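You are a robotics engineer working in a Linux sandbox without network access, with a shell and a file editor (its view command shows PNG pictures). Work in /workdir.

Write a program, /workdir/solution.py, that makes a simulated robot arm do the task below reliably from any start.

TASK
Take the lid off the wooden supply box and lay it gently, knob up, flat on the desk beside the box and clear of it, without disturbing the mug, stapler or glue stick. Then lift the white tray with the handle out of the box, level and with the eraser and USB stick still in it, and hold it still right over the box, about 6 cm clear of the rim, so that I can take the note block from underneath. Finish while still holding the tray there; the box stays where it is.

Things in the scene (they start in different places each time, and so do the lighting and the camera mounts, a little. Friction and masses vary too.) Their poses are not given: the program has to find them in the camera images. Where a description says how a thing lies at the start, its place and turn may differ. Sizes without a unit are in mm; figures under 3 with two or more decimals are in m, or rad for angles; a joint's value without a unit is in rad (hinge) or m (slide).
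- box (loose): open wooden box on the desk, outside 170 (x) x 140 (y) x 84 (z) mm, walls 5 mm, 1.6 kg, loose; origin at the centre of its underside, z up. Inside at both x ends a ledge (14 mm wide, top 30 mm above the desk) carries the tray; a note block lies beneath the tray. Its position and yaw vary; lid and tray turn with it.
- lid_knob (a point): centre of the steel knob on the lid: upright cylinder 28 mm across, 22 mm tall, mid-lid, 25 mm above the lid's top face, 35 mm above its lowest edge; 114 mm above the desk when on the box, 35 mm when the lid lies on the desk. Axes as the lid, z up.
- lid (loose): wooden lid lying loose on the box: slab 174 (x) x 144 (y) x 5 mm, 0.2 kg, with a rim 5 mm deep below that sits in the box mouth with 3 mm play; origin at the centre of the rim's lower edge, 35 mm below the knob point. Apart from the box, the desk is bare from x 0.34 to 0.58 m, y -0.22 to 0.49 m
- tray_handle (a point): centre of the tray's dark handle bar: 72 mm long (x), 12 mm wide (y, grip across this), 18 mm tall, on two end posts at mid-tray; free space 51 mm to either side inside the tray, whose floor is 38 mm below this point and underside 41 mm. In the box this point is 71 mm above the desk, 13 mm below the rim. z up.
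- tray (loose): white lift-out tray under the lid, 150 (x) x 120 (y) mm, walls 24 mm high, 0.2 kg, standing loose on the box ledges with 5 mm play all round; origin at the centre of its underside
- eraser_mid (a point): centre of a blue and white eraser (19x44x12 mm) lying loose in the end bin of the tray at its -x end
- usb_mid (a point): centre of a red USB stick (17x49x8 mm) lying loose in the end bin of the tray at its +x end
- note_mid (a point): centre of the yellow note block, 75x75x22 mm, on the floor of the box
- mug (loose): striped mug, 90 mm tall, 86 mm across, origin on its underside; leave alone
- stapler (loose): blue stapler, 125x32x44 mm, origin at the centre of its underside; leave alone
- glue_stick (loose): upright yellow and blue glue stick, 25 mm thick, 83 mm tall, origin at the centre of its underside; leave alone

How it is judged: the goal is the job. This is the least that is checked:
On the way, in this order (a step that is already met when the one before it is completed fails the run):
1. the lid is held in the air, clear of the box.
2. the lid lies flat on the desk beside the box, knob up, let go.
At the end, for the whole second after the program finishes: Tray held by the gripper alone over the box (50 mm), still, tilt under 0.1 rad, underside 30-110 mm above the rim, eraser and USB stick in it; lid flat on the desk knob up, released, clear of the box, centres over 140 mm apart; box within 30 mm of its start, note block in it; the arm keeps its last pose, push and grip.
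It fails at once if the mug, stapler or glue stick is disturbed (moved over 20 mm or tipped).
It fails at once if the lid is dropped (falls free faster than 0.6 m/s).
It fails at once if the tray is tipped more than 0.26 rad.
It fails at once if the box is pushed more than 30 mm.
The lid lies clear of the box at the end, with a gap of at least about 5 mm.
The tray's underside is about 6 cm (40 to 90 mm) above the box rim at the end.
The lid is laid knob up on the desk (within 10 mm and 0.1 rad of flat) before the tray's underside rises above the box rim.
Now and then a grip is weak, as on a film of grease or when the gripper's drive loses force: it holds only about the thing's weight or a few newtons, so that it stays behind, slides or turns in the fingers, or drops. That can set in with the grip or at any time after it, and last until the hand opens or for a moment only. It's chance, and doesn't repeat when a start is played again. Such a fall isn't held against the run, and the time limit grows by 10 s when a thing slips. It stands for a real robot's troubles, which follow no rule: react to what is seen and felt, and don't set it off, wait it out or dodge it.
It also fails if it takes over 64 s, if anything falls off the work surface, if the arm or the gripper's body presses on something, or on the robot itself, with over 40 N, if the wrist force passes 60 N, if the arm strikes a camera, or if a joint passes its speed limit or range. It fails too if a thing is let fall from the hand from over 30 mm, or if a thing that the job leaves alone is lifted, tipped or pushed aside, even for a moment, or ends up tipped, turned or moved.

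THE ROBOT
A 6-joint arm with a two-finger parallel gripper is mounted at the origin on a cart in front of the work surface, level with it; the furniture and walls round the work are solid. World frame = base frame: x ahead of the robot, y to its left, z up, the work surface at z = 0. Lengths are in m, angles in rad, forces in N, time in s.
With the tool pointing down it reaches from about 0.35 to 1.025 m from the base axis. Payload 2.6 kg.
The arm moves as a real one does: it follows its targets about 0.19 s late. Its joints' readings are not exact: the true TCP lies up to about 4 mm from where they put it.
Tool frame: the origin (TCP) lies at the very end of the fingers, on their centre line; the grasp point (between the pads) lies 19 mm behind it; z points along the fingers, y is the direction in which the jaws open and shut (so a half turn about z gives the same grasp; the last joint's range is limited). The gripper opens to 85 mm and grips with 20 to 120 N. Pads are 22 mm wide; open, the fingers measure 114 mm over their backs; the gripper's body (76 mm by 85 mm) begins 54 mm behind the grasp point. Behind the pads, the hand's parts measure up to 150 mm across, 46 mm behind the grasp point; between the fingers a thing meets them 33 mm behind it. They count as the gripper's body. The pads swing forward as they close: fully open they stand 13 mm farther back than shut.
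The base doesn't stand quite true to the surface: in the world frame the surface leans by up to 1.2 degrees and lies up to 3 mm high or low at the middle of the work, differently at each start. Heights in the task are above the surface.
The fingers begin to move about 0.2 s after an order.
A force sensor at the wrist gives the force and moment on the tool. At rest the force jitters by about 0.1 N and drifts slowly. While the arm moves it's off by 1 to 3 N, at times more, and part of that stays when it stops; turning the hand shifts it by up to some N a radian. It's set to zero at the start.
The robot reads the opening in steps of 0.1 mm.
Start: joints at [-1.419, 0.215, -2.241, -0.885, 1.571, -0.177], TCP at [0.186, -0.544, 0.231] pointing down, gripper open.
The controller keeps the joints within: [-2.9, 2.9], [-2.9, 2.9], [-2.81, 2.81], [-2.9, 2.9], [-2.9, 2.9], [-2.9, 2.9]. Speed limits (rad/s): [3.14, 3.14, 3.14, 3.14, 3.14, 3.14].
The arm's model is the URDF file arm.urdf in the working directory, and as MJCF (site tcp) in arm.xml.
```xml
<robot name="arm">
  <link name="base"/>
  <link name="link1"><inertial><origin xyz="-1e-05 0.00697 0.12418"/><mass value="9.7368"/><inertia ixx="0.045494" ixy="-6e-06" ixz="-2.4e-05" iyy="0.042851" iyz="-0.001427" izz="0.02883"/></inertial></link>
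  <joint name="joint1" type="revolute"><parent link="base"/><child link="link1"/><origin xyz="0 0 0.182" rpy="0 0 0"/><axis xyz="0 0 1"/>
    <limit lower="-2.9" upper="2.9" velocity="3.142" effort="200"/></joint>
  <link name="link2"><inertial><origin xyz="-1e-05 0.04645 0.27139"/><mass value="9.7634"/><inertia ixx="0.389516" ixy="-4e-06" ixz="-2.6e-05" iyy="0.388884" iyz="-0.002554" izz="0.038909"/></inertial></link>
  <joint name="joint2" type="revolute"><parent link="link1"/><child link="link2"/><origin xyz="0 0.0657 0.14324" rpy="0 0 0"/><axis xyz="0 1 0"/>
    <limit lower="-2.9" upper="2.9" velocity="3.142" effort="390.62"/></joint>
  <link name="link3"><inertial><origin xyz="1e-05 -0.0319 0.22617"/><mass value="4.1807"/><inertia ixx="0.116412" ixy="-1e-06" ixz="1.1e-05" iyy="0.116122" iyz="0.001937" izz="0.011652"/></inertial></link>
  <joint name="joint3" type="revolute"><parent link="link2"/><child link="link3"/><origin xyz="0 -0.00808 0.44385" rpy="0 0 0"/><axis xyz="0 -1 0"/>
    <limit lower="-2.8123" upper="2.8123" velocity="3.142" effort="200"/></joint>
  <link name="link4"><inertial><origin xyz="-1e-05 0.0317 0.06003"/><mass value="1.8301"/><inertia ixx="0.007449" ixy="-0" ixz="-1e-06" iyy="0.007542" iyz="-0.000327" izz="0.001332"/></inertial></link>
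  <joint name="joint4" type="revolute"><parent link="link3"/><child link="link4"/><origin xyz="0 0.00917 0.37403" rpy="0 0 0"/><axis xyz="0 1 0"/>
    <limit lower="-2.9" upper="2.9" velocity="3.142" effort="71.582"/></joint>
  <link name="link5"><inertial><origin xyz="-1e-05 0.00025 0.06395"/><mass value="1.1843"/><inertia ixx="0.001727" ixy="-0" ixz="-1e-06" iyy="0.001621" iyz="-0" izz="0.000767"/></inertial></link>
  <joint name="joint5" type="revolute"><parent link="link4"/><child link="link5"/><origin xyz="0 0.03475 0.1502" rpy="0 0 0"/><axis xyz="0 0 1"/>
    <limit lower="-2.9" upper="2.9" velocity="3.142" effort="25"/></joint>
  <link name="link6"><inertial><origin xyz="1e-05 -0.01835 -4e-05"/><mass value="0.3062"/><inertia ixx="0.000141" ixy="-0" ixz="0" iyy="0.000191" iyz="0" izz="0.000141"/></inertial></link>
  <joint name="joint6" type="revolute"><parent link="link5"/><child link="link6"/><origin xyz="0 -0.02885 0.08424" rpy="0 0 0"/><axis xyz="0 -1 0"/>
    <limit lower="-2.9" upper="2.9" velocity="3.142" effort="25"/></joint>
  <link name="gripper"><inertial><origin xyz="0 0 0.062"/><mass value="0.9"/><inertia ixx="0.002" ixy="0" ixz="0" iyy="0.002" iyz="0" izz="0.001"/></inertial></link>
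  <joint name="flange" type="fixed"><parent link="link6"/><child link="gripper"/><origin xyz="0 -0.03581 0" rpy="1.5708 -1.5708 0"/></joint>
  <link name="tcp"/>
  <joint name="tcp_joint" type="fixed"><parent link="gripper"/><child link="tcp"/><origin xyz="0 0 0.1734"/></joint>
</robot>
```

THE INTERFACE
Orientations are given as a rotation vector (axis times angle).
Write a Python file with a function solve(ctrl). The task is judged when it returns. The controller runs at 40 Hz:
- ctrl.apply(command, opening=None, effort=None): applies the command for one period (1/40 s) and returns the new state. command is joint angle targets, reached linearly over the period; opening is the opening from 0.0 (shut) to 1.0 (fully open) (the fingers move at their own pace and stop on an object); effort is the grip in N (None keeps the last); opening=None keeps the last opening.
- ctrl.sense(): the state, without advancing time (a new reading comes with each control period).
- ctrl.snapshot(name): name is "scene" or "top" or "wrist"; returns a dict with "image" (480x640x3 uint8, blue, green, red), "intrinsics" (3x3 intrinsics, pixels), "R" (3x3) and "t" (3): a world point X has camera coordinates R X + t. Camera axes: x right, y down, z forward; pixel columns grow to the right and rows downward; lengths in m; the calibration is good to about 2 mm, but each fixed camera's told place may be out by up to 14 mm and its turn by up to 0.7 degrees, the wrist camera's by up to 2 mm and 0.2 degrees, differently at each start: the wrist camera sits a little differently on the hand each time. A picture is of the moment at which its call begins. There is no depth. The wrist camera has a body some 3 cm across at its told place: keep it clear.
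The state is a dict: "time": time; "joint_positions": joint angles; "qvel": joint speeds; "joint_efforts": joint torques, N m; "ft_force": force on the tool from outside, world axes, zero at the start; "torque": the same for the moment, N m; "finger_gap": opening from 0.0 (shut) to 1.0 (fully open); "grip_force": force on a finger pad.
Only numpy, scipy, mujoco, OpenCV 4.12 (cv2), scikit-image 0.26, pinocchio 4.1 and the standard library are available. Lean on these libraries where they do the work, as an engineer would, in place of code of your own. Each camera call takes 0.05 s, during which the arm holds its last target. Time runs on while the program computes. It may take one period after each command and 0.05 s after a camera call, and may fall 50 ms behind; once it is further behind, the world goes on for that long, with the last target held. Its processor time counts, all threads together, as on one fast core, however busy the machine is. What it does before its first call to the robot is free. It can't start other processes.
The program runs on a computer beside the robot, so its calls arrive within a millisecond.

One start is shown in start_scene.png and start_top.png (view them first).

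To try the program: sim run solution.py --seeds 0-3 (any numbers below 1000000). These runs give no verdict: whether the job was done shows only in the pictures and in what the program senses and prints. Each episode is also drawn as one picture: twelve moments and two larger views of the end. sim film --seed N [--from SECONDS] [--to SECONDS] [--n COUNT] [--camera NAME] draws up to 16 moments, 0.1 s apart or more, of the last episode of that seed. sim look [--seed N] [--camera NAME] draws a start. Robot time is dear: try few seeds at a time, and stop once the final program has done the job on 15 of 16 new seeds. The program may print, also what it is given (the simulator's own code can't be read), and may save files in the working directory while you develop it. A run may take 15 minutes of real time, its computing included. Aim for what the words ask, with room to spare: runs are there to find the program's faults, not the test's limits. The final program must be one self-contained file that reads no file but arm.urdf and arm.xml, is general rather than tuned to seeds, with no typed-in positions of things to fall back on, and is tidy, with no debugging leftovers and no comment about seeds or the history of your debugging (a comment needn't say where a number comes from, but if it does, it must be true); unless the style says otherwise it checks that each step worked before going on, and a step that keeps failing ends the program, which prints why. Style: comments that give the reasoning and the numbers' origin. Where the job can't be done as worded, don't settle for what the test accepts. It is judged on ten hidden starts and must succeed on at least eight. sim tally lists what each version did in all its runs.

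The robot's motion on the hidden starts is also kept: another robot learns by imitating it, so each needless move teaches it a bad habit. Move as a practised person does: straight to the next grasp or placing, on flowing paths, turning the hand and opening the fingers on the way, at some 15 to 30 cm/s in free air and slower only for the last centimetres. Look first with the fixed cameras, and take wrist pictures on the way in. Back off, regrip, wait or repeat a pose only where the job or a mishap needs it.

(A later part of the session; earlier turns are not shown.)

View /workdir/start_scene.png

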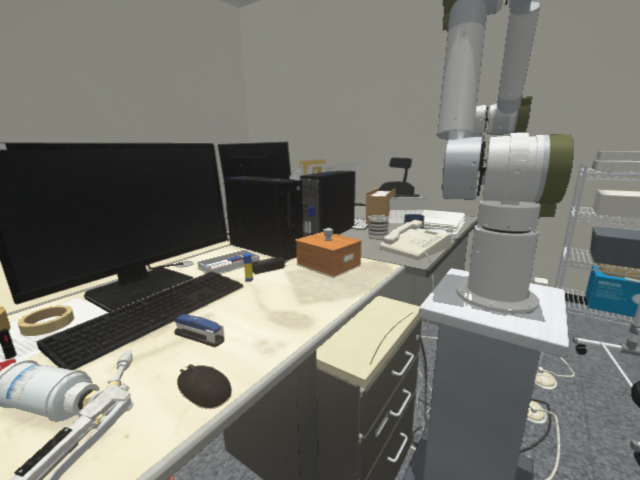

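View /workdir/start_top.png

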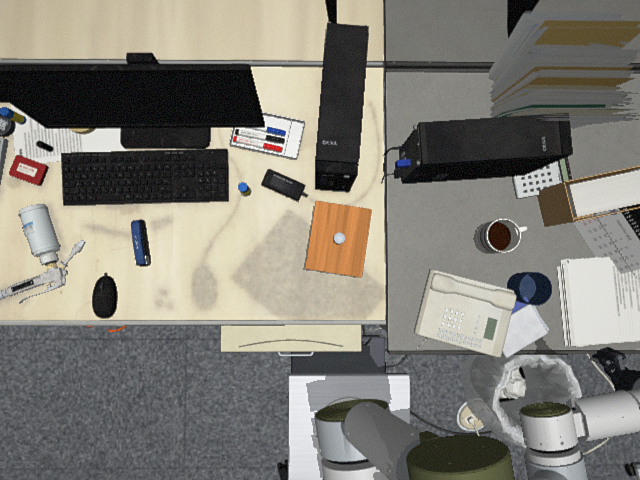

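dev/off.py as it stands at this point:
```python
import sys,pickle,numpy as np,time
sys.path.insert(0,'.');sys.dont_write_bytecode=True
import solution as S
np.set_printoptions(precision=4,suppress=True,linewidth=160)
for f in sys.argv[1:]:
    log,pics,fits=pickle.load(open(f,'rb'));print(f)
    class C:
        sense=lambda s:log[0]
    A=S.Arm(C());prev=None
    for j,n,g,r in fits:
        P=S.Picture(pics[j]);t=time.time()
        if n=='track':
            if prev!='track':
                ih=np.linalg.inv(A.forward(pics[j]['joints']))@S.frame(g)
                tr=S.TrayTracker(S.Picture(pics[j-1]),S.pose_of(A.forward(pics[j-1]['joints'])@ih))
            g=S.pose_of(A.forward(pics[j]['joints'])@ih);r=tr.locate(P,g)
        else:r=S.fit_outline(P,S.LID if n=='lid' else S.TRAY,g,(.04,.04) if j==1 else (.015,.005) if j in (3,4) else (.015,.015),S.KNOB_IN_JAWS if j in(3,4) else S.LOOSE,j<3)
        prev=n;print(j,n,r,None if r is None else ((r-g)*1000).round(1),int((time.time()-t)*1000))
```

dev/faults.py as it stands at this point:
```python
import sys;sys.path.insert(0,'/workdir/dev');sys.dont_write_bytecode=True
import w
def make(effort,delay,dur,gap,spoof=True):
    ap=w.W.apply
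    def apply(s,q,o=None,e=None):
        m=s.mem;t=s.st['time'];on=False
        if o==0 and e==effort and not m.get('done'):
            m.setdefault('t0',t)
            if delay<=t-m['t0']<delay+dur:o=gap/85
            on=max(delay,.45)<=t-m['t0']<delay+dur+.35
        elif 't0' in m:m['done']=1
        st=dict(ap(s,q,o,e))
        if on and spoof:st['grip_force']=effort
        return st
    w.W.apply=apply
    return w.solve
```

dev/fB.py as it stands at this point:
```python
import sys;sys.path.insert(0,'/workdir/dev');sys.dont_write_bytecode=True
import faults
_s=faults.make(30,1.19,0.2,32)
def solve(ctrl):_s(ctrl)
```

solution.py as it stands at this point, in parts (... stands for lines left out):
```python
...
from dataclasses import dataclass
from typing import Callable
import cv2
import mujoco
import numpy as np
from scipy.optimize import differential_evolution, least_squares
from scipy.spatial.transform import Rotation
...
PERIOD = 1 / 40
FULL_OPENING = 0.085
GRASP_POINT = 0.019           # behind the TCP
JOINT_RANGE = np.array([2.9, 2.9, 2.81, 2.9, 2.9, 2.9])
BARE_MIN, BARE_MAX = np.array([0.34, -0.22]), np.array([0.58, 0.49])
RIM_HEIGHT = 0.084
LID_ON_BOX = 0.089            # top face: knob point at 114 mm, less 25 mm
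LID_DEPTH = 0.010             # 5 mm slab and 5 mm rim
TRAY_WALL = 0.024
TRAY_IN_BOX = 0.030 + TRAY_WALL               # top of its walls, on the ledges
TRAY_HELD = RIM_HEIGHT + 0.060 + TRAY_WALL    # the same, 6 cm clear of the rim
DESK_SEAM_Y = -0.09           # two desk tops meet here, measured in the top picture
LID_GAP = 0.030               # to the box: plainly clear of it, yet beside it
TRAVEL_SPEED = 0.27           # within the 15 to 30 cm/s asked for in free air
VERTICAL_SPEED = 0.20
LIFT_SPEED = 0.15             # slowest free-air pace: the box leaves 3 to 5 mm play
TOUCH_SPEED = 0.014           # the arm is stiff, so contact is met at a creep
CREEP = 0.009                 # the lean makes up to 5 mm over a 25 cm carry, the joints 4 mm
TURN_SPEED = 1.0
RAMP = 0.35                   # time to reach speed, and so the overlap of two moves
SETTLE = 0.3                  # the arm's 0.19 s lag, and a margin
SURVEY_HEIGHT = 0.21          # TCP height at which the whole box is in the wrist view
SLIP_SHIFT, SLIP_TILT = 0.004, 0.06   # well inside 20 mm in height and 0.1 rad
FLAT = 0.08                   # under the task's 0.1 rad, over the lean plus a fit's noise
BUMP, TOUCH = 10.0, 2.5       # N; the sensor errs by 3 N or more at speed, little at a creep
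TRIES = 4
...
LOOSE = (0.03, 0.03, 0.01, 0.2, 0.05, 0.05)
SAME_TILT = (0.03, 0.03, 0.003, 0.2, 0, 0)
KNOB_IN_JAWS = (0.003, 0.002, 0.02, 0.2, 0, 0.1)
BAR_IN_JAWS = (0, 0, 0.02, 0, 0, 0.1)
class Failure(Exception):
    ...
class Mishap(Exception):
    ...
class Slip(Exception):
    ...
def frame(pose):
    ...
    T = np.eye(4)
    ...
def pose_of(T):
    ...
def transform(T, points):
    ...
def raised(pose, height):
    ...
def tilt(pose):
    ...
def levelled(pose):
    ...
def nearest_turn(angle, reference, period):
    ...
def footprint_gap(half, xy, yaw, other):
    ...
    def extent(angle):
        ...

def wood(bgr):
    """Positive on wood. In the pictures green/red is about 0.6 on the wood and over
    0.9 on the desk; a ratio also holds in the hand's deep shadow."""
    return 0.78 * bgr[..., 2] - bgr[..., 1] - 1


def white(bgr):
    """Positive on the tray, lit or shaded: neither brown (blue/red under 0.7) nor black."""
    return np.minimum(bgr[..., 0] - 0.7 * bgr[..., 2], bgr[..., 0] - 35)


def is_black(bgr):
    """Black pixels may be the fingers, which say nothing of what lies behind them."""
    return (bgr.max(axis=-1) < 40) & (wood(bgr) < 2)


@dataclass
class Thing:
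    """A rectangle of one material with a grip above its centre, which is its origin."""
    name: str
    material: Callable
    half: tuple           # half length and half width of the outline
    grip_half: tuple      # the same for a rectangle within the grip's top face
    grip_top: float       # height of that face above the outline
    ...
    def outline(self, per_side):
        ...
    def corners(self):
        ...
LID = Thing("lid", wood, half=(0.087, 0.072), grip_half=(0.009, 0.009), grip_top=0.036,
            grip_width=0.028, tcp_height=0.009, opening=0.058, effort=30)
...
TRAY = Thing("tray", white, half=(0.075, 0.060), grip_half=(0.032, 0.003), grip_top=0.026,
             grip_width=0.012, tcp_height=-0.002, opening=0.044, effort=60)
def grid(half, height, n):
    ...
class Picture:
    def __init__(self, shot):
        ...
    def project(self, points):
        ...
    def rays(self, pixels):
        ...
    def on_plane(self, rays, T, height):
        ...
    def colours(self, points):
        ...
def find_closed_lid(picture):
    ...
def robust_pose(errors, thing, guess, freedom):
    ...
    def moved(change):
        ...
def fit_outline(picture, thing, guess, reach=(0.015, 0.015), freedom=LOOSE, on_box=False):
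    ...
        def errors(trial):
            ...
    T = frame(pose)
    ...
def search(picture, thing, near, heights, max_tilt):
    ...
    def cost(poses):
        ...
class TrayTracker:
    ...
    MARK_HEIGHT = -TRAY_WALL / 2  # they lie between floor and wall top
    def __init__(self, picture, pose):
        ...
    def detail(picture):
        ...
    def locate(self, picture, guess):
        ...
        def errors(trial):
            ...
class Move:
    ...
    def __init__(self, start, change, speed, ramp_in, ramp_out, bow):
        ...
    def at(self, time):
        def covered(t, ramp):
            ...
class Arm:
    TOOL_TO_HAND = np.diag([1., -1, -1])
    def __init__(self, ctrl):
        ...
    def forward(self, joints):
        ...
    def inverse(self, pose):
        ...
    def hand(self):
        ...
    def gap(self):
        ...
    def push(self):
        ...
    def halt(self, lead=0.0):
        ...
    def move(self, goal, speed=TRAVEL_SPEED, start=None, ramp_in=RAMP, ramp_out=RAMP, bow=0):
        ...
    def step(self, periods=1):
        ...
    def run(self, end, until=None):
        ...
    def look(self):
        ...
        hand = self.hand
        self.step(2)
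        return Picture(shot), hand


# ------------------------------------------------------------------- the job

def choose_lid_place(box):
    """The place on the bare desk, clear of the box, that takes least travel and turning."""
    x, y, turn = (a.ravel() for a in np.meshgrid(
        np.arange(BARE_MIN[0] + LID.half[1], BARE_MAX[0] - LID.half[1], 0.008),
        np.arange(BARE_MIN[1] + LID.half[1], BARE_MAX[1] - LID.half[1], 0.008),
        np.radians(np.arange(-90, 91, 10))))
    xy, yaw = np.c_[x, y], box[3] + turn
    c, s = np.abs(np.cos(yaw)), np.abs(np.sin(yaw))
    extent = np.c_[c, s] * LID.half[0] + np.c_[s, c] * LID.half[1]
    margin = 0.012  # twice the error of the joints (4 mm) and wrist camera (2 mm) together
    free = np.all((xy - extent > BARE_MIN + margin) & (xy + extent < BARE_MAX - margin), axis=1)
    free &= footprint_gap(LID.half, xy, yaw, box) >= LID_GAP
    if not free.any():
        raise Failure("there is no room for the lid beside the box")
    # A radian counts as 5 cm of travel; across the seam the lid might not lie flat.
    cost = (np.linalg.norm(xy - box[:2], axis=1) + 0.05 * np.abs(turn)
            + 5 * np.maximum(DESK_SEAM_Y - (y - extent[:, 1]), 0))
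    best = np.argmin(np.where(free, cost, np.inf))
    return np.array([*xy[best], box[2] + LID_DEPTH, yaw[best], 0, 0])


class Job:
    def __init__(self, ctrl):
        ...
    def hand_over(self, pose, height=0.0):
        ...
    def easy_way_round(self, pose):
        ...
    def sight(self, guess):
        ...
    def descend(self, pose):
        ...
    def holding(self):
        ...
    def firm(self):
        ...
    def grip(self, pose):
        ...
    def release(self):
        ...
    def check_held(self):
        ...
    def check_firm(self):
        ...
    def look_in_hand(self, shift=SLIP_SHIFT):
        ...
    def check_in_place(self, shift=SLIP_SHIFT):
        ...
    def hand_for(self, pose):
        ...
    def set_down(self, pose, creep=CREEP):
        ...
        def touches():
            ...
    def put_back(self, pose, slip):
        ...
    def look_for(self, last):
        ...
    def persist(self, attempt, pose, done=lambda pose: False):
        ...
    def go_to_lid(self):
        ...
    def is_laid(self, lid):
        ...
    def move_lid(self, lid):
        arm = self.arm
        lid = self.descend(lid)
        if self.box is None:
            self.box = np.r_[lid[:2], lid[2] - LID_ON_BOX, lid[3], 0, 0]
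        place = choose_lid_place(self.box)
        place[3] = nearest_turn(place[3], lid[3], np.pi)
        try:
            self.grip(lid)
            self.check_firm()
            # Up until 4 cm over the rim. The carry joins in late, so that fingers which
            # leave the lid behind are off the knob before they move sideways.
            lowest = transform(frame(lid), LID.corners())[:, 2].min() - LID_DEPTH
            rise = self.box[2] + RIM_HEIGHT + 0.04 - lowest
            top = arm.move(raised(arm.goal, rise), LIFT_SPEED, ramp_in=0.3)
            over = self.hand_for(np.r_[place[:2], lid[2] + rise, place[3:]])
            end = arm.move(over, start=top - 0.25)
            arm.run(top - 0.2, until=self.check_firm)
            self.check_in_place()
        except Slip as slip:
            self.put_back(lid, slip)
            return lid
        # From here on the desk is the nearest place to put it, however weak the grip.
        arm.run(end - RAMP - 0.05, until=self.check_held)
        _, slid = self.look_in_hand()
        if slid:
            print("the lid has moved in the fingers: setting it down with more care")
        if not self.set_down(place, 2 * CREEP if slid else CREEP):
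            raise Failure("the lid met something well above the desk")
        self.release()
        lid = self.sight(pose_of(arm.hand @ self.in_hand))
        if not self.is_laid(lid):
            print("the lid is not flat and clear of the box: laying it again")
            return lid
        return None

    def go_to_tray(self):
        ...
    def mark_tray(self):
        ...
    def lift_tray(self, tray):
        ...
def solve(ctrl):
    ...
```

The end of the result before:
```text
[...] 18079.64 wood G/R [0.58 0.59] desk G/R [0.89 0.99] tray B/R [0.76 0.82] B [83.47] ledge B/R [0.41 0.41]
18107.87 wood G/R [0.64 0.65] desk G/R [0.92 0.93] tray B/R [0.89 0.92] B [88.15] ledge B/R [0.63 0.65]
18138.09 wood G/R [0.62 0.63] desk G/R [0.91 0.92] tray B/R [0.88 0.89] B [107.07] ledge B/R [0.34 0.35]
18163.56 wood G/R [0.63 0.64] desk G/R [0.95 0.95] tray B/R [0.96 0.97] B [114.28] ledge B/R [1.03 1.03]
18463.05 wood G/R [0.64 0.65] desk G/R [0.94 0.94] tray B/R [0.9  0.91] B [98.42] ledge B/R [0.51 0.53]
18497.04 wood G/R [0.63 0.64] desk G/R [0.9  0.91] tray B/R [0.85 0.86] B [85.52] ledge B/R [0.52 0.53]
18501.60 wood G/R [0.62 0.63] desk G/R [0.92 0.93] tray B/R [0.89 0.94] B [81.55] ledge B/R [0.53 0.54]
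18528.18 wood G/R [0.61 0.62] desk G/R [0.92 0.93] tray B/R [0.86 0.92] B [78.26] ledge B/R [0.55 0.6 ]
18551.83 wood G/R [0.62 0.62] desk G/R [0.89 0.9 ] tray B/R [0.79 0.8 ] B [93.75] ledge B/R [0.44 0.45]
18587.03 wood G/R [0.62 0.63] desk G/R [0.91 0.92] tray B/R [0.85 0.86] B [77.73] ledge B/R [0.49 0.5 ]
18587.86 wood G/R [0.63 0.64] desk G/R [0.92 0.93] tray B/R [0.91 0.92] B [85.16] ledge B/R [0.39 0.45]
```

```bash
cd /workdir; python3 - <<'E'
s=open('solution.py').read()
i=s.index('def white');j=s.index('def is_black')
s=s[:i]+'''def white(bgr):
    """Positive on the tray, lit or shaded: neither brown nor black.

    In the pictures its blue/red is 0.8 to 1 with the light's tint and the pale wooden
    ledges' up to 0.65, so the limit follows the tint of the palest pixels.
    """
    blue, green, red = np.moveaxis(bgr, -1, 0)
    pale = (green > 0.86 * red) & (red > 60)
    tint = np.clip(np.median(blue[pale] / red[pale]), 0.7, 1) if pale.any() else 0.9
    return np.minimum(blue - 0.8 * tint * red, blue - 35)


'''+s[j:]
s=s.replace('''about 0.6 on the wood and over
    0.9 on''','''about 0.6 on the wood and
    0.9 on''')
open('solution.py','w').write(s)
E
python3 dev/off.py dev/r_*.pkl 2>&1| grep -E "tray|Err"
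mk(){ printf "import sys;sys.path.insert(0,'/workdir/dev');sys.dont_write_bytecode=True\nimport faults\n_s=faults.make($2)\ndef solve(ctrl):_s(ctrl)\n" > dev/f$1.py; }
mk B 30,1.245,0.2,32; sim run dev/fB.py --seeds 20-22
```

```text
6 tray [ 0.4542  0.1261  0.0576 -0.3757  0.0313 -0.0018] [ 2.5  0.9  2.5 -1.7 31.3 -1.8] 11
6 tray [ 0.4244  0.1219  0.0536  0.4174  0.0058 -0.006 ] [ 1.6  1.5  2.2 -1.   5.8 -6. ] 9
6 tray [ 0.481   0.2133  0.0543 -0.5212 -0.0037  0.0079] [-1.3 -0.3  1.4 -0.7 -3.7  7.9] 9
10 tray [ 0.4834  0.2141  0.0542 -0.5253 -0.0026  0.0152] [ 2.1  1.  -0.8 -2.7  0.1 11.3] 9
14 tray [ 0.4847  0.2148  0.0541 -0.5186 -0.0033  0.0155] [ 1.6  0.7 -0.4  7.8  0.1  3. ] 8
6 tray [ 0.4522  0.2192  0.0559 -0.7293 -0.0043  0.0121] [-1.1 -2.   1.8  1.5 -4.3 12.1] 10
6 tray [ 0.524   0.0292  0.0576 -0.1537 -0.0052  0.0139] [-1.8  0.6  1.7 -1.  -5.2 13.9] 10
6 tray [ 0.4136  0.1755  0.0549  1.59    0.0089 -0.0354] [ -0.1   2.    2.6  -5.6   8.9 -35.4] 10
7 tray [ 0.4135  0.1723  0.0554  1.5925  0.015  -0.0085] [  0.1  -1.5  -0.4   6.9  92.8 -21.6] 12
8 tray [ 0.4134  0.1724  0.0544  1.5912  0.0144 -0.0039] [-0.   0.1 -0.9 -0.7 14.4 -3.9] 10
10 tray [ 0.4695  0.0816  0.0511 -0.1641 -0.0053 -0.022 ] [  0.5  -0.1   1.6  -0.5  -5.3 -22. ] 12
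9 tray [ 0.4482  0.342   0.054  -0.7085 -0.0041  0.0048] [ 1.1 -0.8  2.  -2.2 -4.1  4.8] 10
9 tray [ 0.5099  0.0449  0.0543 -1.04   -0.0031  0.0161] [ 2.6  0.1  1.6  1.  -3.1 16.1] 11
6 tray [ 0.4775  0.062   0.0518 -0.5947  0.0004 -0.0129] [  1.2  -4.4   4.4  -5.5   0.4 -12.9] 14
10 tray [ 0.4753  0.0631  0.0497 -0.5938 -0.008  -0.006 ] [-2.2  1.1 -2.1  0.7 -8.  -6. ] 12
6 tray [ 0.46    0.2514  0.0545  1.5787 -0.0241 -0.014 ] [ -1.8   0.    2.2  -0.1 -24.1 -14. ] 10
9 tray [ 0.4606  0.2505  0.0559  1.5822 -0.0179 -0.0209] [  -0.8    2.3   -7.1   -5.3 -105.9  -39.5] 16
10 tray [ 0.4611  0.2501  0.0543  1.582  -0.0089 -0.0142] [  0.4  -0.4  -2.   -0.2  -8.9 -14.2] 10
10 tray [ 0.4917  0.2713  0.0563  0.7691 -0.0014  0.0026] [-0.1 -0.1  1.5 -1.  -1.4  2.6] 9
8 tray [ 0.4271  0.0885  0.0536  1.7528 -0.0203 -0.0131] [  0.2   0.1   1.7  -0.1 -20.3 -13.1] 10
9 tray [ 0.4332  0.2116  0.054  -1.074   0.0136  0.0093] [-1.5 -1.5  2.4 -0.5 13.6  9.3] 12
6 tray [ 0.4903  0.0463  0.0582  0.1121 -0.0142 -0.0023] [  0.7   0.7   1.5   0.6 -14.2  -2.3] 13
10 tray [ 0.4899  0.0464  0.0579  0.1118 -0.0158  0.0015] [  0.2   0.7   1.1   0.3 -15.8   1.5] 11
11 tray [ 0.4898  0.0464  0.0579  0.1108 -0.0144  0.0011] [ -0.1  -0.   -0.1  -1.1 -14.4   1.1] 9
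6 tray [ 0.4806 -0.0244  0.0545 -0.1561  0.0061 -0.0051] [-0.9 -0.1  1.6 -0.1  6.1 -5.1] 10
9 tray [ 0.4781 -0.0218  0.0548 -0.1565  0.0161 -0.0105] [ -3.4   2.5   1.9  -0.4  16.1 -10.5] 14
10 tray [ 0.4782 -0.0219  0.0548 -0.1577  0.0182 -0.01  ] [  0.   -0.1   0.1  -1.3  18.2 -10. ] 9
12 tray [ 0.5103  0.1409  0.0575  1.5456 -0.0055 -0.019 ] [  1.4  -2.8   2.4  -6.3  -5.5 -19. ] 13
12 tray [ 0.432   0.1698  0.0547  1.3776 -0.0202 -0.015 ] [ -0.6  -1.4   3.5  -4.  -20.2 -15. ] 11
seed 20: ran (19.46 s, 0.23 s of it while the program computed)
  peaks (forces smoothed over 0.04 s; joint_speed as a share of its limit): {'wrist_N': 7.47, 'joint_speed': 0.26}
  printed:
    2.90 lid [0.5044 0.0608 0.0891 1.578  0.     0.    ] d [ 1.7 12.   0.1 21.7  0.   0. ] 11ms
    3.27 lid [ 0.5057  0.0595  0.0883  1.5794 -0.0114 -0.0088] d [  1.4  -1.2  -0.8   1.4 -11.4  -8.8] 8ms
    4.00 lid [0.5065 0.0601 0.0888 1.5801 0.     0.    ] d [0.8 0.6 0.5 0.7 0.  0. ] 7ms
    5.03 lid [ 0.5029  0.061   0.106   1.5814 -0.0201  0.0107] d [  0.3   0.4   0.2   1.1 -21.2  -0.2] 4ms
    5.70 lid None d None 17ms
    the lid has moved in the fingers: setting it down with more care
    the lid is not between the fingers: looking for it
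    7.35 lid [ 0.5105  0.2429  0.007   1.5825 -0.0073 -0.0144] d [ -0.2  -0.3   0.9  -2.9   5.9 -17.2] 12ms
    8.48 lid [ 0.512   0.2432  0.008   1.5822 -0.0044 -0.0093] d [ 1.5  0.2  1.  -0.3 -4.4 -9.3] 14ms
    9.11 lid [0.5122 0.2437 0.0073 1.5881 0.     0.    ] d [ 0.2  0.6 -0.8  6.   0.   0. ] 8ms
    10.66 lid [ 0.5127  0.2439  0.1071  1.5895 -0.0222  0.0003] d [  0.5   0.2   0.4  -0.5 -21.9  -0.4] 9ms
    10.91 lid [ 0.5099  0.2463  0.1302  1.593  -0.0265 -0.0001] d [  0.5   0.3   0.6   0.2 -26.2  -0.6] 6ms
    13.33 lid [ 0.4927  0.2687  0.0074  1.5784 -0.0187 -0.0165] d [  0.3   0.5   1.4  -1.8 -19.2 -15.2] 14ms
    14.81 tray [ 0.5051  0.0611  0.0555  1.576  -0.0199 -0.0075] d [ -1.4   1.    1.7  -4.1 -19.9  -7.5] 16ms
    15.43 tray [0.5048 0.0611 0.0545 1.5806 0.     0.    ] d [-0.3  0.1 -1.   4.7  0.   0. ] 7ms
    16.66 track [0.5037 0.0611 0.0829 1.5812 0.0064 0.0069] d [0.  0.1 1.  0.  5.8 0.1] 2ms
    17.63 track [0.5054 0.0603 0.1674 1.5811 0.01   0.0041] d [0.  0.2 1.4 0.  9.7 0.1] 2ms
    18.16 track [0.5064 0.0601 0.1672 1.5811 0.003  0.0016] d [-0.   0.   0.1  0.   2.9  0. ] 2ms
    Done: the lid is on the desk and the tray is held over the box.
    /workdir/dev/r_18828.47.pkl
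seed 21: ran (13.99 s, 0.22 s of it while the program computed)
  peaks (forces smoothed over 0.04 s; joint_speed as a share of its limit): {'wrist_N': 4.91, 'joint_speed': 0.32}
  printed:
    3.17 lid [0.4533 0.2203 0.0894 1.2961 0.     0.    ] d [-10.6 -15.4   0.4  16.9   0.    0. ] 14ms
    3.55 lid [ 0.4552  0.2208  0.0895  1.2956 -0.0123  0.0146] d [  1.9   0.5   0.1  -0.4 -12.3  14.6] 9ms
    4.28 lid [0.4542 0.2211 0.0892 1.2965 0.     0.    ] d [-1.   0.3 -0.3  0.8  0.   0. ] 4ms
    5.30 lid [ 0.4493  0.2202  0.1064  1.2941 -0.0145  0.0141] d [ -0.9   0.4   0.3  -2.3 -11.9   3.3] 10ms
    the lid is not between the fingers: looking for it
    7.65 lid [ 0.424   0.034   0.0129  1.3411 -0.0168  0.0093] d [ -0.1   0.4   1.3   2.2 -12.9 -15. ] 7ms
    9.37 tray [ 0.4542  0.2194  0.0555  1.2939 -0.0178  0.0156] d [  0.   -1.7   1.3  -2.5 -17.8  15.6] 10ms
    9.99 tray [0.4539 0.2194 0.0551 1.295  0.     0.    ] d [-0.3 -0.  -0.4  1.1  0.   0. ] 9ms
    11.19 track [0.4552 0.2203 0.0812 1.2954 0.0032 0.0015] d [ 0.   0.   0.9 -0.   2.7 -0.8] 2ms
    12.19 track [0.4535 0.2213 0.1673 1.2967 0.0081 0.0009] d [ 0.   0.1  0.6 -0.   7.8 -2.2] 5ms
    12.69 track [ 0.454   0.2213  0.1676  1.2962 -0.0026  0.0026] d [-0.  -0.1 -0.  -0.  -3.3  0.9] 3ms
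    Done: the lid is on the desk and the tray is held over the box.
    /workdir/dev/r_18821.89.pkl
seed 22: ran (20.82 s, 0.33 s of it while the program computed)
  peaks (forces smoothed over 0.04 s; joint_speed as a share of its limit): {'wrist_N': 8.65, 'joint_speed': 0.36}
  printed:
    2.40 lid [0.471  0.0144 0.085  0.1416 0.     0.    ] d [ 2.5  2.5 -4.  23.6  0.   0. ] 12ms
    2.77 lid [ 0.4734  0.013   0.0864  0.1432 -0.0127  0.0038] d [  2.4  -1.4   1.4   1.6 -12.7   3.8] 15ms
    3.50 lid [0.4733 0.0129 0.0859 0.1448 0.     0.    ] d [-0.1 -0.1 -0.5  1.6  0.   0. ] 5ms
    4.53 lid [0.4687 0.0143 0.1033 0.1445 0.0012 0.0221] d [ 0.3 -0.2  0.5 -0.7 -1.5 10.3] 7ms
    5.08 lid [ 0.4687  0.0859  0.1227  0.1427 -0.0012  0.0184] d [-0.1 -0.3 -6.3 -1.2 -2.  13.7] 10ms
    the lid has moved in the fingers: setting it down with more care
    the lid is not between the fingers: looking for it
    6.85 lid [ 0.4498  0.1631  0.0072  0.1161 -0.0121  0.0005] d [  0.1   0.1   0.9   3.4   3.9 -12.3] 11ms
    7.97 lid [ 0.4495  0.1627  0.0069  0.1165 -0.0104  0.0051] d [ -0.3  -0.4  -0.4   0.5 -10.4   5.1] 11ms
    8.60 lid [0.4489 0.1626 0.0063 0.1177 0.     0.    ] d [-0.6 -0.1 -0.5  1.1  0.   0. ] 6ms
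    10.15 lid [ 0.4475  0.1607  0.1073  0.1258 -0.0033  0.026 ] d [ 0.5 -1.6  2.5  8.7 -2.6 22.2] 11ms
    10.40 lid [ 0.4489  0.1652  0.1265  0.1208 -0.0014  0.0088] d [ 0.3 -0.3  0.  -0.  -0.7  6. ] 7ms
    12.68 lid [ 0.4691  0.1885  0.0062  0.1437 -0.0184  0.0015] d [  0.7   0.5   1.   -1.1 -18.5   3.2] 14ms
    14.03 tray [0.4724 0.0151 0.0525 0.1463 0.0008 0.0087] d [-0.8  2.3  1.6  1.5  0.8  8.7] 14ms
    14.65 tray [0.4716 0.0154 0.0518 0.1469 0.     0.    ] d [-0.8  0.3 -0.7  0.6  0.   0. ] 11ms
    the grip on the tray has lost its force: gripping it again
    15.47 track [ 0.4716  0.0152  0.0517  0.1467  0.0008 -0.0031] d [ 0.1  0.   0.1 -0.   0.5 -3.5] 3ms
    16.12 tray [0.4718 0.0148 0.0521 0.1494 0.0014 0.007 ] d [ 0.2 -0.6  0.2  2.5  1.4  7. ] 11ms
    16.77 tray [0.4717 0.0149 0.0519 0.1502 0.     0.    ] d [-0.1  0.  -0.2  0.9  0.   0. ] 7ms
    18.02 track [0.4703 0.0144 0.079  0.1491 0.0026 0.001 ] d [ 0.1  0.   0.3 -0.   1.  -6.7] 1ms
    19.00 track [ 0.4718  0.0129  0.1627  0.1465  0.0018 -0.0019] d [ 0.1  0.  -0.  -0.   0.9 -6. ] 3ms
    19.52 track [0.4728 0.0127 0.1642 0.145  0.     0.0038] d [-0.  -0.   0.2  0.  -0.3  2.3] 3ms
    Done: the lid is on the desk and the tray is held over the box.
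    /workdir/dev/r_18833.67.pkl
seed 20 drawn, picture: /workdir/pics/film_24_20.png
seed 21 drawn, picture: /workdir/pics/film_24_21.png
seed 22 drawn, picture: /workdir/pics/film_24_22.png
3 run
```

```bash
cd /workdir; python3 - <<'E'
s=open('solution.py').read()
def rep(a,b):
    global s
    assert s.count(a)==1,a
    s=s.replace(a,b)
rep('def choose_lid_place(box):','def choose_lid_place(box, lid):')
rep('np.c_[x, y], box[3] + turn','np.c_[x, y], lid[3] + turn')
rep('np.linalg.norm(xy - box[:2], axis=1)','np.linalg.norm(xy - lid[:2], axis=1)')
rep('''        place = choose_lid_place(self.box)
        place[3] = nearest_turn(place[3], lid[3], np.pi)
''','''        place = choose_lid_place(self.box, lid)
        # Carry it 4 cm over the rim, or over the desk if it fell and only needs a shift.
        beneath = self.box[2] + (0 if np.linalg.norm(place[:3] - lid[:3]) < 0.06
                                 and tilt(lid) < FLAT else RIM_HEIGHT)
        lowest = transform(frame(lid), LID.corners())[:, 2].min() - LID_DEPTH
        rise = beneath + 0.04 - lowest
''')
rep('''            # Up until 4 cm over the rim. The carry joins in late, so that fingers which
            # leave the lid behind are off the knob before they move sideways.
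            lowest = transform(frame(lid), LID.corners())[:, 2].min() - LID_DEPTH
            rise = self.box[2] + RIM_HEIGHT + 0.04 - lowest
''','''            # The carry joins the lift late, so that fingers which leave the lid behind
            # are off the knob before they move sideways.
''')
open('solution.py','w').write(s)
E
mk(){ printf "import sys;sys.path.insert(0,'/workdir/dev');sys.dont_write_bytecode=True\nimport faults\n_s=faults.make($2)\ndef solve(ctrl):_s(ctrl)\n" > dev/f$1.py; }
mk B 30,1.215,0.2,32; sim run dev/fB.py --seeds 23-25 | grep -v track; sed -n 395,800p solution.py
```

```text
seed 23: ran (18.5 s, 0.28 s of it while the program computed)
  peaks (forces smoothed over 0.04 s; joint_speed as a share of its limit): {'wrist_N': 10.4, 'joint_speed': 0.37}
  printed:
    3.02 lid [0.4554 0.1995 0.0891 0.3925 0.     0.    ] d [-2.   4.7  0.1 26.5  0.   0. ] 14ms
    3.40 lid [ 0.4571  0.1998  0.09    0.3913 -0.0224 -0.0071] d [  1.8   0.3   0.8  -1.1 -22.4  -7.1] 10ms
    4.12 lid [0.4576 0.1996 0.0899 0.3928 0.     0.    ] d [ 0.4 -0.2 -0.1  1.5  0.   0. ] 8ms
    5.15 lid [ 0.4531  0.1986  0.1071  0.3929 -0.0057  0.0182] d [ 0.5 -0.6  0.4 -0.3 -2.8  6.8] 9ms
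    5.75 lid None d None 9ms
    the lid has moved in the fingers: setting it down with more care
    the lid is not between the fingers: looking for it
    7.45 lid [ 0.4913  0.0514  0.0134  0.4562 -0.0218 -0.0098] d [ -0.2  -0.    0.1  -1.8  10.1 -12.7] 8ms
    8.62 lid [ 0.4915  0.0505  0.0135  0.4558 -0.0199 -0.0126] d [  0.2  -0.9   0.1  -0.3 -19.9 -12.6] 14ms
    9.25 lid [0.4918 0.0504 0.013  0.4585 0.     0.    ] d [ 0.3 -0.1 -0.5  2.7  0.   0. ] 7ms
    10.28 lid [ 0.4935  0.05    0.0315  0.4582  0.0015 -0.0041] d [ 0.  -0.1  1.5 -0.4  1.5 -3.1] 7ms
    10.53 lid [ 0.4903  0.0476  0.0502  0.4485  0.0017 -0.0078] d [ 0.1 -0.1  1.4  0.5  1.8 -3.8] 8ms
    12.43 lid [ 0.4613  0.0037  0.0135  0.2817 -0.0169 -0.0068] d [  1.   -0.2   1.1  -2.  -16.7  -5.2] 15ms
    13.85 tray [ 0.4564  0.198   0.0561  0.3917 -0.0146 -0.0082] d [ -1.2  -1.5   1.2  -1.1 -14.6  -8.2] 11ms
    14.47 tray [0.4567 0.198  0.056  0.3922 0.     0.    ] d [ 0.3  0.  -0.1  0.5  0.   0. ] 4ms
    Done: the lid is on the desk and the tray is held over the box.
    /workdir/dev/r_18875.11.pkl
seed 24: ran (18.07 s, 0.25 s of it while the program computed)
  peaks (forces smoothed over 0.04 s; joint_speed as a share of its limit): {'wrist_N': 8.79, 'joint_speed': 0.31}
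  printed:
    2.73 lid [0.4985 0.0815 0.0867 0.2642 0.     0.    ] d [ 13.8 -16.1  -2.3  20.4   0.    0. ] 11ms
    3.10 lid [ 0.4999  0.0802  0.0874  0.2614  0.014  -0.0152] d [  1.4  -1.4   0.7  -2.8  14.  -15.2] 9ms
    3.83 lid [0.4994 0.0805 0.0875 0.2597 0.     0.    ] d [-0.5  0.3  0.2 -1.7  0.   0. ] 7ms
    4.85 lid [ 0.4943  0.0828  0.1039  0.2613  0.0059 -0.0088] d [ -0.7   2.4  -0.4   1.7   5.3 -20. ] 13ms
    5.42 lid [ 0.4791  0.1607  0.0932  0.2584  0.0054 -0.0167] d [ -0.9   2.8 -37.5   2.3   5.4 -20.5] 11ms
    the lid has moved in the fingers: setting it down with more care
    the lid is not between the fingers: looking for it
    7.15 lid [ 0.4756  0.2343  0.0103  0.2271  0.0104 -0.0182] d [ -0.    0.4   1.2   3.8 -10.3  -2.8] 8ms
    8.25 lid [ 0.4758  0.2332  0.0102  0.2287  0.01   -0.0113] d [  0.2  -1.1  -0.1   1.7  10.  -11.3] 17ms
    8.88 lid [0.4754 0.2335 0.0107 0.2269 0.     0.    ] d [-0.4  0.3  0.5 -1.9  0.   0. ] 4ms
    9.90 lid [ 0.4756  0.2362  0.027   0.2253  0.0059 -0.025 ] d [ -0.5   2.4  -0.3  -1.3   5.9 -25.7] 15ms
    10.15 lid [ 0.4742  0.2388  0.0457  0.2264  0.0051 -0.0218] d [ -0.5   2.4  -0.3   0.5   4.7 -20.3] 16ms
    12.05 lid [ 0.4606  0.2628  0.0108  0.2276  0.0123 -0.0139] d [  0.2   2.6   0.8   0.7  11.6 -12.3] 11ms
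    13.43 tray [ 0.499   0.0805  0.0539  0.265   0.0048 -0.0183] d [ -0.3   0.1   1.4   5.2   4.8 -18.3] 11ms
    14.05 tray [0.4983 0.0807 0.0539 0.2631 0.     0.    ] d [-0.8  0.2  0.  -1.9  0.   0. ] 6ms
    Done: the lid is on the desk and the tray is held over the box.
    /workdir/dev/r_18876.25.pkl
seed 25: ran (15.62 s)
  peaks (forces smoothed over 0.04 s; joint_speed as a share of its limit): {'wrist_N': 11.28, 'joint_speed': 0.33}
  printed:
    2.20 lid [ 0.4958 -0.0605  0.0882 -0.8153  0.      0.    ] d [11.1  2.1 -0.8  9.9  0.   0. ] 11ms
    2.58 lid [ 0.4977 -0.0617  0.0888 -0.81   -0.0063  0.0217] d [ 1.9 -1.1  0.7  5.4 -6.3 21.7] 9ms
    3.30 lid [ 0.497  -0.0621  0.0888 -0.8099  0.      0.    ] d [-0.7 -0.4 -0.   0.1  0.   0. ] 4ms
    the grip on the lid has lost its force: gripping it again
    4.08 lid [ 0.4985 -0.0608  0.0892 -0.8096  0.0098  0.0095] d [ 0.9  0.4  0.7 -0.   9.1  8.7] 9ms
    4.72 lid [ 0.4982 -0.0601  0.0891 -0.8104 -0.0113  0.0164] d [  1.2   2.    0.2  -0.5 -11.3  16.4] 7ms
    5.35 lid [ 0.4977 -0.0605  0.0889 -0.8092  0.      0.    ] d [-0.5 -0.4 -0.2  1.1  0.   0. ] 9ms
    6.38 lid [ 0.4983 -0.0599  0.1088 -0.8088  0.0073  0.0083] d [1.  0.6 0.3 0.2 6.1 5.8] 11ms
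    7.15 lid [ 0.4794  0.0728  0.1337 -1.0076  0.0061  0.0059] d [ 1.1  0.4  0.4 -1.   5.8  3.7] 9ms
    9.43 lid [ 0.4626  0.1726  0.0096 -1.1587 -0.0085  0.0167] d [ 2.3  0.3  1.5 -0.9 -8.7 18.2] 13ms
    11.00 tray [ 0.4955 -0.0605  0.0553 -0.8102 -0.0093  0.0121] d [-1.5  1.6  1.5 -0.3 -9.3 12.1] 12ms
    11.62 tray [ 0.4944 -0.0604  0.0551 -0.8119  0.      0.    ] d [-1.1  0.1 -0.2 -1.7  0.   0. ] 8ms
    Done: the lid is on the desk and the tray is held over the box.
    /workdir/dev/r_18874.47.pkl
seed 23 drawn, picture: /workdir/pics/film_27_23.png
seed 24 drawn, picture: /workdir/pics/film_27_24.png
seed 25 drawn, picture: /workdir/pics/film_27_25.png
3 run
        self.joints = np.array(self.state["joint_positions"])
        self.opening, self.effort = FULL_OPENING, None
        self.clock = 0.0  # the moves' own time: a long computation makes no target jump
        self.halt()

    def forward(self, joints):
        self.data.qpos[:] = joints
        mujoco.mj_kinematics(self.model, self.data)
        site = self.data.site("tcp")
        T = np.eye(4)
        T[:3, :3], T[:3, 3] = site.xmat.reshape(3, 3) @ self.TOOL_TO_HAND, site.xpos
        return T

    def inverse(self, pose):
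        """Newton steps from the last joint target, which is never far off."""
        want, joints, J = frame(pose), self.joints.copy(), np.zeros((6, 6))
        for _ in range(3):
            T = self.forward(joints)
            mujoco.mj_comPos(self.model, self.data)
            mujoco.mj_jacSite(self.model, self.data, J[:3], J[3:], self.model.site("tcp").id)
            turn = Rotation.from_matrix(want[:3, :3] @ T[:3, :3].T).as_rotvec()
            joints += np.linalg.solve(J, np.r_[want[:3, 3] - T[:3, 3], turn])
        if np.any(np.abs(joints) > JOINT_RANGE):
            raise Failure("the path leads out of the joints' range")
        return joints

    @property
    def hand(self):
        return self.forward(self.state["joint_positions"])

    @property
    def gap(self):
        return self.state["finger_gap"] * FULL_OPENING

    @property
    def push(self):
        """The upward force on the hand."""
        return self.state["ft_force"][2]

    def halt(self, lead=0.0):
        """Stop where the hand is now, plus a share of the way its targets have run ahead.

        At speed it needs about half of that way to brake without springing back.
        """
        joints = (1 - lead) * np.asarray(self.state["joint_positions"]) + lead * self.joints
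        self.origin = self.goal = pose_of(self.forward(joints))
        self.moves = []

    def move(self, goal, speed=TRAVEL_SPEED, start=None, ramp_in=RAMP, ramp_out=RAMP, bow=0):
        """Add a move from the last goal to this one; returns the time at which it ends."""
        goal = goal.copy()
        goal[3] = nearest_turn(goal[3], self.goal[3], 2 * np.pi)
        start = self.clock if start is None else max(start, self.clock)
        self.moves.append(Move(start, goal - self.goal, speed, ramp_in, ramp_out, bow))
        self.goal = goal
        return self.moves[-1].end

    def step(self, periods=1):
        self.clock += periods * PERIOD
        self.joints = self.inverse(self.origin + sum(m.at(self.clock) for m in self.moves))
        self.state = self.ctrl.apply(self.joints, self.opening / FULL_OPENING, self.effort)

    def run(self, end, until=None):
        """Follow the moves up to the time `end`; True if `until` cut that short."""
        while self.clock < end:
            self.step()
            if until is not None and until():
                return True
        return False

    def look(self):
        """A wrist picture in passing. The target rests for two periods meanwhile, so
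        the steps before and after it are double and the hand keeps its pace."""
        self.step(2)
        shot = self.ctrl.snapshot("wrist")
        hand = self.hand
        self.step(2)
        return Picture(shot), hand


# ------------------------------------------------------------------- the job

def choose_lid_place(box, lid):
    """The place on the bare desk, clear of the box, that takes least travel and turning."""
    x, y, turn = (a.ravel() for a in np.meshgrid(
        np.arange(BARE_MIN[0] + LID.half[1], BARE_MAX[0] - LID.half[1], 0.008),
        np.arange(BARE_MIN[1] + LID.half[1], BARE_MAX[1] - LID.half[1], 0.008),
        np.radians(np.arange(-90, 91, 10))))
    xy, yaw = np.c_[x, y], lid[3] + turn
    c, s = np.abs(np.cos(yaw)), np.abs(np.sin(yaw))
    extent = np.c_[c, s] * LID.half[0] + np.c_[s, c] * LID.half[1]
    margin = 0.012  # twice the error of the joints (4 mm) and wrist camera (2 mm) together
    free = np.all((xy - extent > BARE_MIN + margin) & (xy + extent < BARE_MAX - margin), axis=1)
    free &= footprint_gap(LID.half, xy, yaw, box) >= LID_GAP
    if not free.any():
        raise Failure("there is no room for the lid beside the box")
    # A radian counts as 5 cm of travel; across the seam the lid might not lie flat.
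    cost = (np.linalg.norm(xy - lid[:2], axis=1) + 0.05 * np.abs(turn)
            + 5 * np.maximum(DESK_SEAM_Y - (y - extent[:, 1]), 0))
    best = np.argmin(np.where(free, cost, np.inf))
    return np.array([*xy[best], box[2] + LID_DEPTH, yaw[best], 0, 0])


class Job:
    def __init__(self, ctrl):
        self.arm = Arm(ctrl)
        self.box = None       # pose of its underside's centre, noted before it is opened
        self.thing = LID      # what is being handled
        self.in_hand = None   # its frame in the hand's frame
        self.tracker = None

    # ---- grasping

    def hand_over(self, pose, height=0.0):
        """The hand's pose for grasping the thing, drawn back by `height` along the fingers."""
        return np.r_[transform(frame(pose), np.array([0, 0, self.thing.tcp_height + height])),
                     pose[3:]]

    def easy_way_round(self, pose):
        """Lid and tray are the same after a half turn: take the yaw nearer to the bearing
        from the base, which keeps the last joint near the middle of its range."""
        return np.r_[pose[:3], nearest_turn(pose[3], np.arctan2(pose[1], pose[0]), np.pi), pose[4:]]

    def sight(self, guess):
        pose = fit_outline(self.arm.look()[0], self.thing, guess, on_box=self.box is None)
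        if pose is None:
            raise Mishap(f"the {self.thing.name} is not seen where it should be")
        return levelled(pose)

    def descend(self, pose):
        """Go down around the grip, corrected by pictures on the way; returns the pose seen."""
        arm = self.arm
        arm.opening = self.thing.opening
        end = arm.move(self.hand_over(pose), VERTICAL_SPEED, ramp_out=0.6)
        arm.run(arm.clock + 0.27)  # by then the move that led here has all but ended
        pose = self.sight(pose)
        end = max(end, arm.move(self.hand_over(pose), ramp_in=0.25, ramp_out=0.25))
        free = arm.push
        if arm.run(end - 0.05, until=lambda: arm.push - free > BUMP):
            raise Mishap(f"the fingers met something on the way to the {self.thing.name}")
        # Motion blur can leave that picture some 3 mm out, which is all of the lid's play.
        # One taken nearly at rest trims the grasp before the fingers have closed.
        close = fit_outline(arm.look()[0], self.thing, pose, (0.006, 0.006), SAME_TILT)
        if close is not None:
            pose = close
            arm.move(self.hand_over(pose), ramp_in=0.08, ramp_out=0.08)
        return pose

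    def holding(self):
        return abs(self.arm.gap - self.thing.grip_width) < 0.005

    def firm(self):
        return self.arm.state["grip_force"] > 0.5 * self.thing.effort

    def grip(self, pose):
        arm = self.arm
        arm.opening, arm.effort = 0.0, self.thing.effort
        arm.run(arm.clock + 0.9, until=self.firm)  # closing takes about 0.45 s
        arm.run(arm.clock + 0.05)
        # The jaws draw the grip to their centre line.
        self.in_hand = np.linalg.inv(arm.hand) @ frame(pose)
        self.in_hand[1, 3] = 0
        self.check_held()

    def release(self):
        arm = self.arm
        arm.opening = self.thing.opening
        if not arm.run(arm.clock + 1.5, until=lambda: arm.gap > self.thing.grip_width + 0.008):
            raise Failure("the fingers do not open")

    # ---- carrying

    def check_held(self):
        if not self.holding():
            raise Mishap(f"the {self.thing.name} is not between the fingers")

    def check_firm(self):
        self.check_held()
        if not self.firm():
            raise Slip(f"the grip on the {self.thing.name} has lost its force")

    def look_in_hand(self, shift=SLIP_SHIFT):
        """The held thing's pose (None if unseen) and whether it has slid, which is noted."""
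        picture, hand = self.arm.look()
        self.check_held()
        expected = pose_of(hand @ self.in_hand)
        if self.thing is LID:  # a sinking lid only looks smaller; wood farther out is the box
            seen = fit_outline(picture, LID, expected, (0.015, 0.005), KNOB_IN_JAWS)
        else:
            seen = self.tracker.locate(picture, expected)
        if seen is None:
            return None, True
        if expected[2] - seen[2] < shift and tilt(seen - expected) < SLIP_TILT:
            return seen, False
        self.in_hand = np.linalg.inv(hand) @ frame(seen)
        return seen, True

    def check_in_place(self, shift=SLIP_SHIFT):
        _, slid = self.look_in_hand(shift)
        if slid:
            raise Slip(f"the {self.thing.name} has moved in the fingers")

    def hand_for(self, pose):
        """The hand's pose that puts the held thing at this pose."""
        return pose_of(frame(pose) @ np.linalg.inv(self.in_hand))

    def set_down(self, pose, creep=CREEP):
        """Lower the held thing to about this pose until the wrist feels it land.

        Returns whether it landed near that height, allowing for a slide along the pads.
        """
        arm = self.arm
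        goal = self.hand_for(pose)
        pushes = []

        def touches():
            self.check_held()
            pushes.append(arm.push)
            return arm.push - np.median(pushes[-16:]) > (TOUCH if arm.clock > slow else BUMP)

        for _ in range(TRIES):
            above = min(arm.goal[2] - goal[2], creep)
            slow = arm.move(raised(goal, above), VERTICAL_SPEED, ramp_out=0.5)
            end = arm.move(raised(goal, -0.012), TOUCH_SPEED, start=slow - 0.15,
                           ramp_in=0.1, ramp_out=0.1)
            if not arm.run(end + SETTLE, until=touches):
                break  # so low, it has landed and slid up in a weak grip
            arm.halt()
            arm.run(arm.clock + 0.1)
            if arm.push - np.median(pushes[-16:]) > TOUCH / 2:  # it lasts, so it was no jolt
                # Take back the overshoot, so as not to lean on the thing.
                arm.move(raised(arm.goal, 0.0007), ramp_in=0.05, ramp_out=0.05)
                break
        return arm.goal[2] - goal[2] < 0.025

    # ---- recovering

    def put_back(self, pose, slip):
        """Return a slipping thing to where it was picked up, and let go for a fresh grip."""
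        print(f"{slip}: gripping it again")
        arm = self.arm
        arm.halt(lead=0.5)
        seen, _ = self.look_in_hand()
        stayed_behind = seen is not None and seen[2] - pose[2] < SLIP_SHIFT
        if not stayed_behind and not self.set_down(pose):
            raise Failure(f"the {self.thing.name} caught on something on its way back")
        self.release()

    def look_for(self, last):
        """Open the hand and find the thing, which last lay at the pose `last`."""
        arm = self.arm
        arm.halt(lead=0.5)
        lost = arm.goal
        self.release()
        if np.linalg.norm(lost[:2] - last[:2]) < 0.02 and lost[2] > last[2] + 0.025:
            # It may well have stayed behind or dropped straight back.
            pose = fit_outline(arm.look()[0], self.thing, last)
            if pose is not None:
                return levelled(pose)
        arm.opening = FULL_OPENING  # the fingers hide less
        top = arm.move(np.r_[lost[:2], SURVEY_HEIGHT, lost[3:]])
        for near in (lost, last):
            # Put the camera, 67 mm along the hand's x, over the spot.
            xy = near[:2] - 0.067 * np.array([np.cos(near[3]), np.sin(near[3])])
            arm.run(arm.move(np.r_[xy, SURVEY_HEIGHT, near[3], 0, 0], start=top - RAMP))
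            for _ in range(2):  # the search is random
                # From on the desk to on top of the box, and as steep as leaning on the box.
                pose = search(arm.look()[0], self.thing, near, heights=(0, 0.12), max_tilt=0.8)
                if pose is not None:
                    return self.easy_way_round(levelled(pose))
        raise Failure(f"the {self.thing.name} is not found with its grip upward")

    def persist(self, attempt, pose, done=lambda pose: False):
        """Repeat an attempt until it succeeds. It returns None then, or else the pose
        at which it has put the thing down. `done` accepts a thing where it fell."""
        arm = self.arm
        for _ in range(TRIES):
            try:
                pose = attempt(pose)
                if pose is None:
                    return
            except Mishap as mishap:
                print(f"{mishap}: looking for it")
                pose = self.look_for(pose)
                if done(pose):
                    return
                if arm.goal[2] >= SURVEY_HEIGHT:  # line up, to come in along the fingers
                    arm.run(arm.move(self.hand_over(pose, 0.09)) - RAMP)
        arm.halt(lead=0.5)
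        raise Failure(f"the {self.thing.name} could not be handled in {TRIES} tries")

    # ---- the steps

    def go_to_lid(self):
        """Swing over to the box; returns the lid's pose while the hand is still arriving."""
        arm = self.arm
        lid = find_closed_lid(Picture(arm.ctrl.snapshot("top")))
        if lid is None:
            raise Failure("the top camera does not show the box")
        lid = self.easy_way_round(lid)
        height = SURVEY_HEIGHT - LID_ON_BOX - LID.tcp_height
        over = self.hand_over(lid, height)
        # A straight line may pass inside the 0.35 m inner reach: bow it out to 0.42 m.
        middle = (arm.goal[:2] + over[:2]) / 2
        bow = middle * max(0.42 / np.linalg.norm(middle) - 1, 0)
        arm.opening = LID.opening
        arm.run(arm.move(over, bow=np.r_[bow, 0, 0, 0, 0]) - RAMP - 0.05)
        # The top camera may be 3 cm out (14 mm, and 0.7 degrees over 1.35 m).
        seen = fit_outline(arm.look()[0], LID, lid, (0.04, 0.04), SAME_TILT, on_box=True)
        if seen is not None:  # otherwise the picture on the way down has to decide
            lid = np.r_[seen[:4], 0, 0]
            arm.move(self.hand_over(lid, height), ramp_in=0.25, ramp_out=0.25)
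        return lid

    def is_laid(self, lid):
        """Flat on the desk, and twice the least gap of 5 mm from the box."""
        return (self.box is not None and tilt(lid) < FLAT
                and abs(lid[2] - LID_DEPTH - self.box[2]) < 0.015
                and footprint_gap(LID.half, lid[:2], lid[3], self.box) > 0.01)

    def move_lid(self, lid):
        arm = self.arm
        lid = self.descend(lid)
        if self.box is None:
            self.box = np.r_[lid[:2], lid[2] - LID_ON_BOX, lid[3], 0, 0]
        place = choose_lid_place(self.box, lid)
        # Carry it 4 cm over the rim, or over the desk if it fell and only needs a shift.
        beneath = self.box[2] + (0 if np.linalg.norm(place[:3] - lid[:3]) < 0.06
                                 and tilt(lid) < FLAT else RIM_HEIGHT)
        lowest = transform(frame(lid), LID.corners())[:, 2].min() - LID_DEPTH
        rise = beneath + 0.04 - lowest
        try:
            self.grip(lid)
            self.check_firm()
            # The carry joins the lift late, so that fingers which leave the lid behind
            # are off the knob before they move sideways.
            top = arm.move(raised(arm.goal, rise), LIFT_SPEED, ramp_in=0.3)
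            over = self.hand_for(np.r_[place[:2], lid[2] + rise, place[3:]])
            end = arm.move(over, start=top - 0.25)
            arm.run(top - 0.2, until=self.check_firm)
            self.check_in_place()
        except Slip as slip:
            self.put_back(lid, slip)
            return lid
        # From here on the desk is the nearest place to put it, however weak the grip.
        arm.run(end - RAMP - 0.05, until=self.check_held)
        _, slid = self.look_in_hand()
        if slid:
            print("the lid has moved in the fingers: setting it down with more care")
        if not self.set_down(place, 2 * CREEP if slid else CREEP):
            raise Failure("the lid met something well above the desk")
        self.release()
        lid = self.sight(pose_of(arm.hand @ self.in_hand))
        if not self.is_laid(lid):
            print("the lid is not flat and clear of the box: laying it again")
            return lid
        return None

    def go_to_tray(self):
        """Arc from the lid over the box's wall; returns where the tray should be."""
        arm = self.arm
        self.thing, arm.opening = TRAY, TRAY.opening
        tray = raised(self.box, TRAY_IN_BOX)
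        over = self.hand_over(tray, 0.08)  # fingertips about 5 cm above the rim
        top = arm.move(np.r_[arm.goal[:2], over[2], arm.goal[3:]])
        arm.run(arm.move(over, start=top - RAMP - 0.1) - RAMP)
        return tray

    def mark_tray(self):
        picture, hand = self.arm.look()
        self.tracker = TrayTracker(picture, pose_of(hand @ self.in_hand))

    def lift_tray(self, tray):
        arm = self.arm
        tray = self.descend(tray)
        box = np.r_[self.box[:3], nearest_turn(self.box[3], tray[3], np.pi), 0, 0]
        try:
            self.grip(tray)
            self.mark_tray()
            self.check_firm()
            end = arm.move(self.hand_over(raised(box, TRAY_HELD)), LIFT_SPEED, ramp_out=0.5)
            # Look once while the box's walls would still guide it back, and once at rest.
            for moment in (arm.clock + 0.5, end + SETTLE):
                arm.run(moment, until=self.check_firm)
                self.check_in_place()
            # Someone will reach under it, so it must not even be creeping.
            self.mark_tray()
            arm.run(arm.clock + SETTLE, until=self.check_firm)
            self.check_in_place(shift=0.001)
            self.check_firm()
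        except Slip as slip:
            self.put_back(tray, slip)
            return tray
        return None


def solve(ctrl):
    job = Job(ctrl)
    try:
        job.persist(job.move_lid, job.go_to_lid(), done=job.is_laid)
        job.persist(job.lift_tray, job.go_to_tray())
        print("Done: the lid is on the desk and the tray is held over the box.")
    except Failure as failure:
        print(f"Stopped: {failure}.")
```

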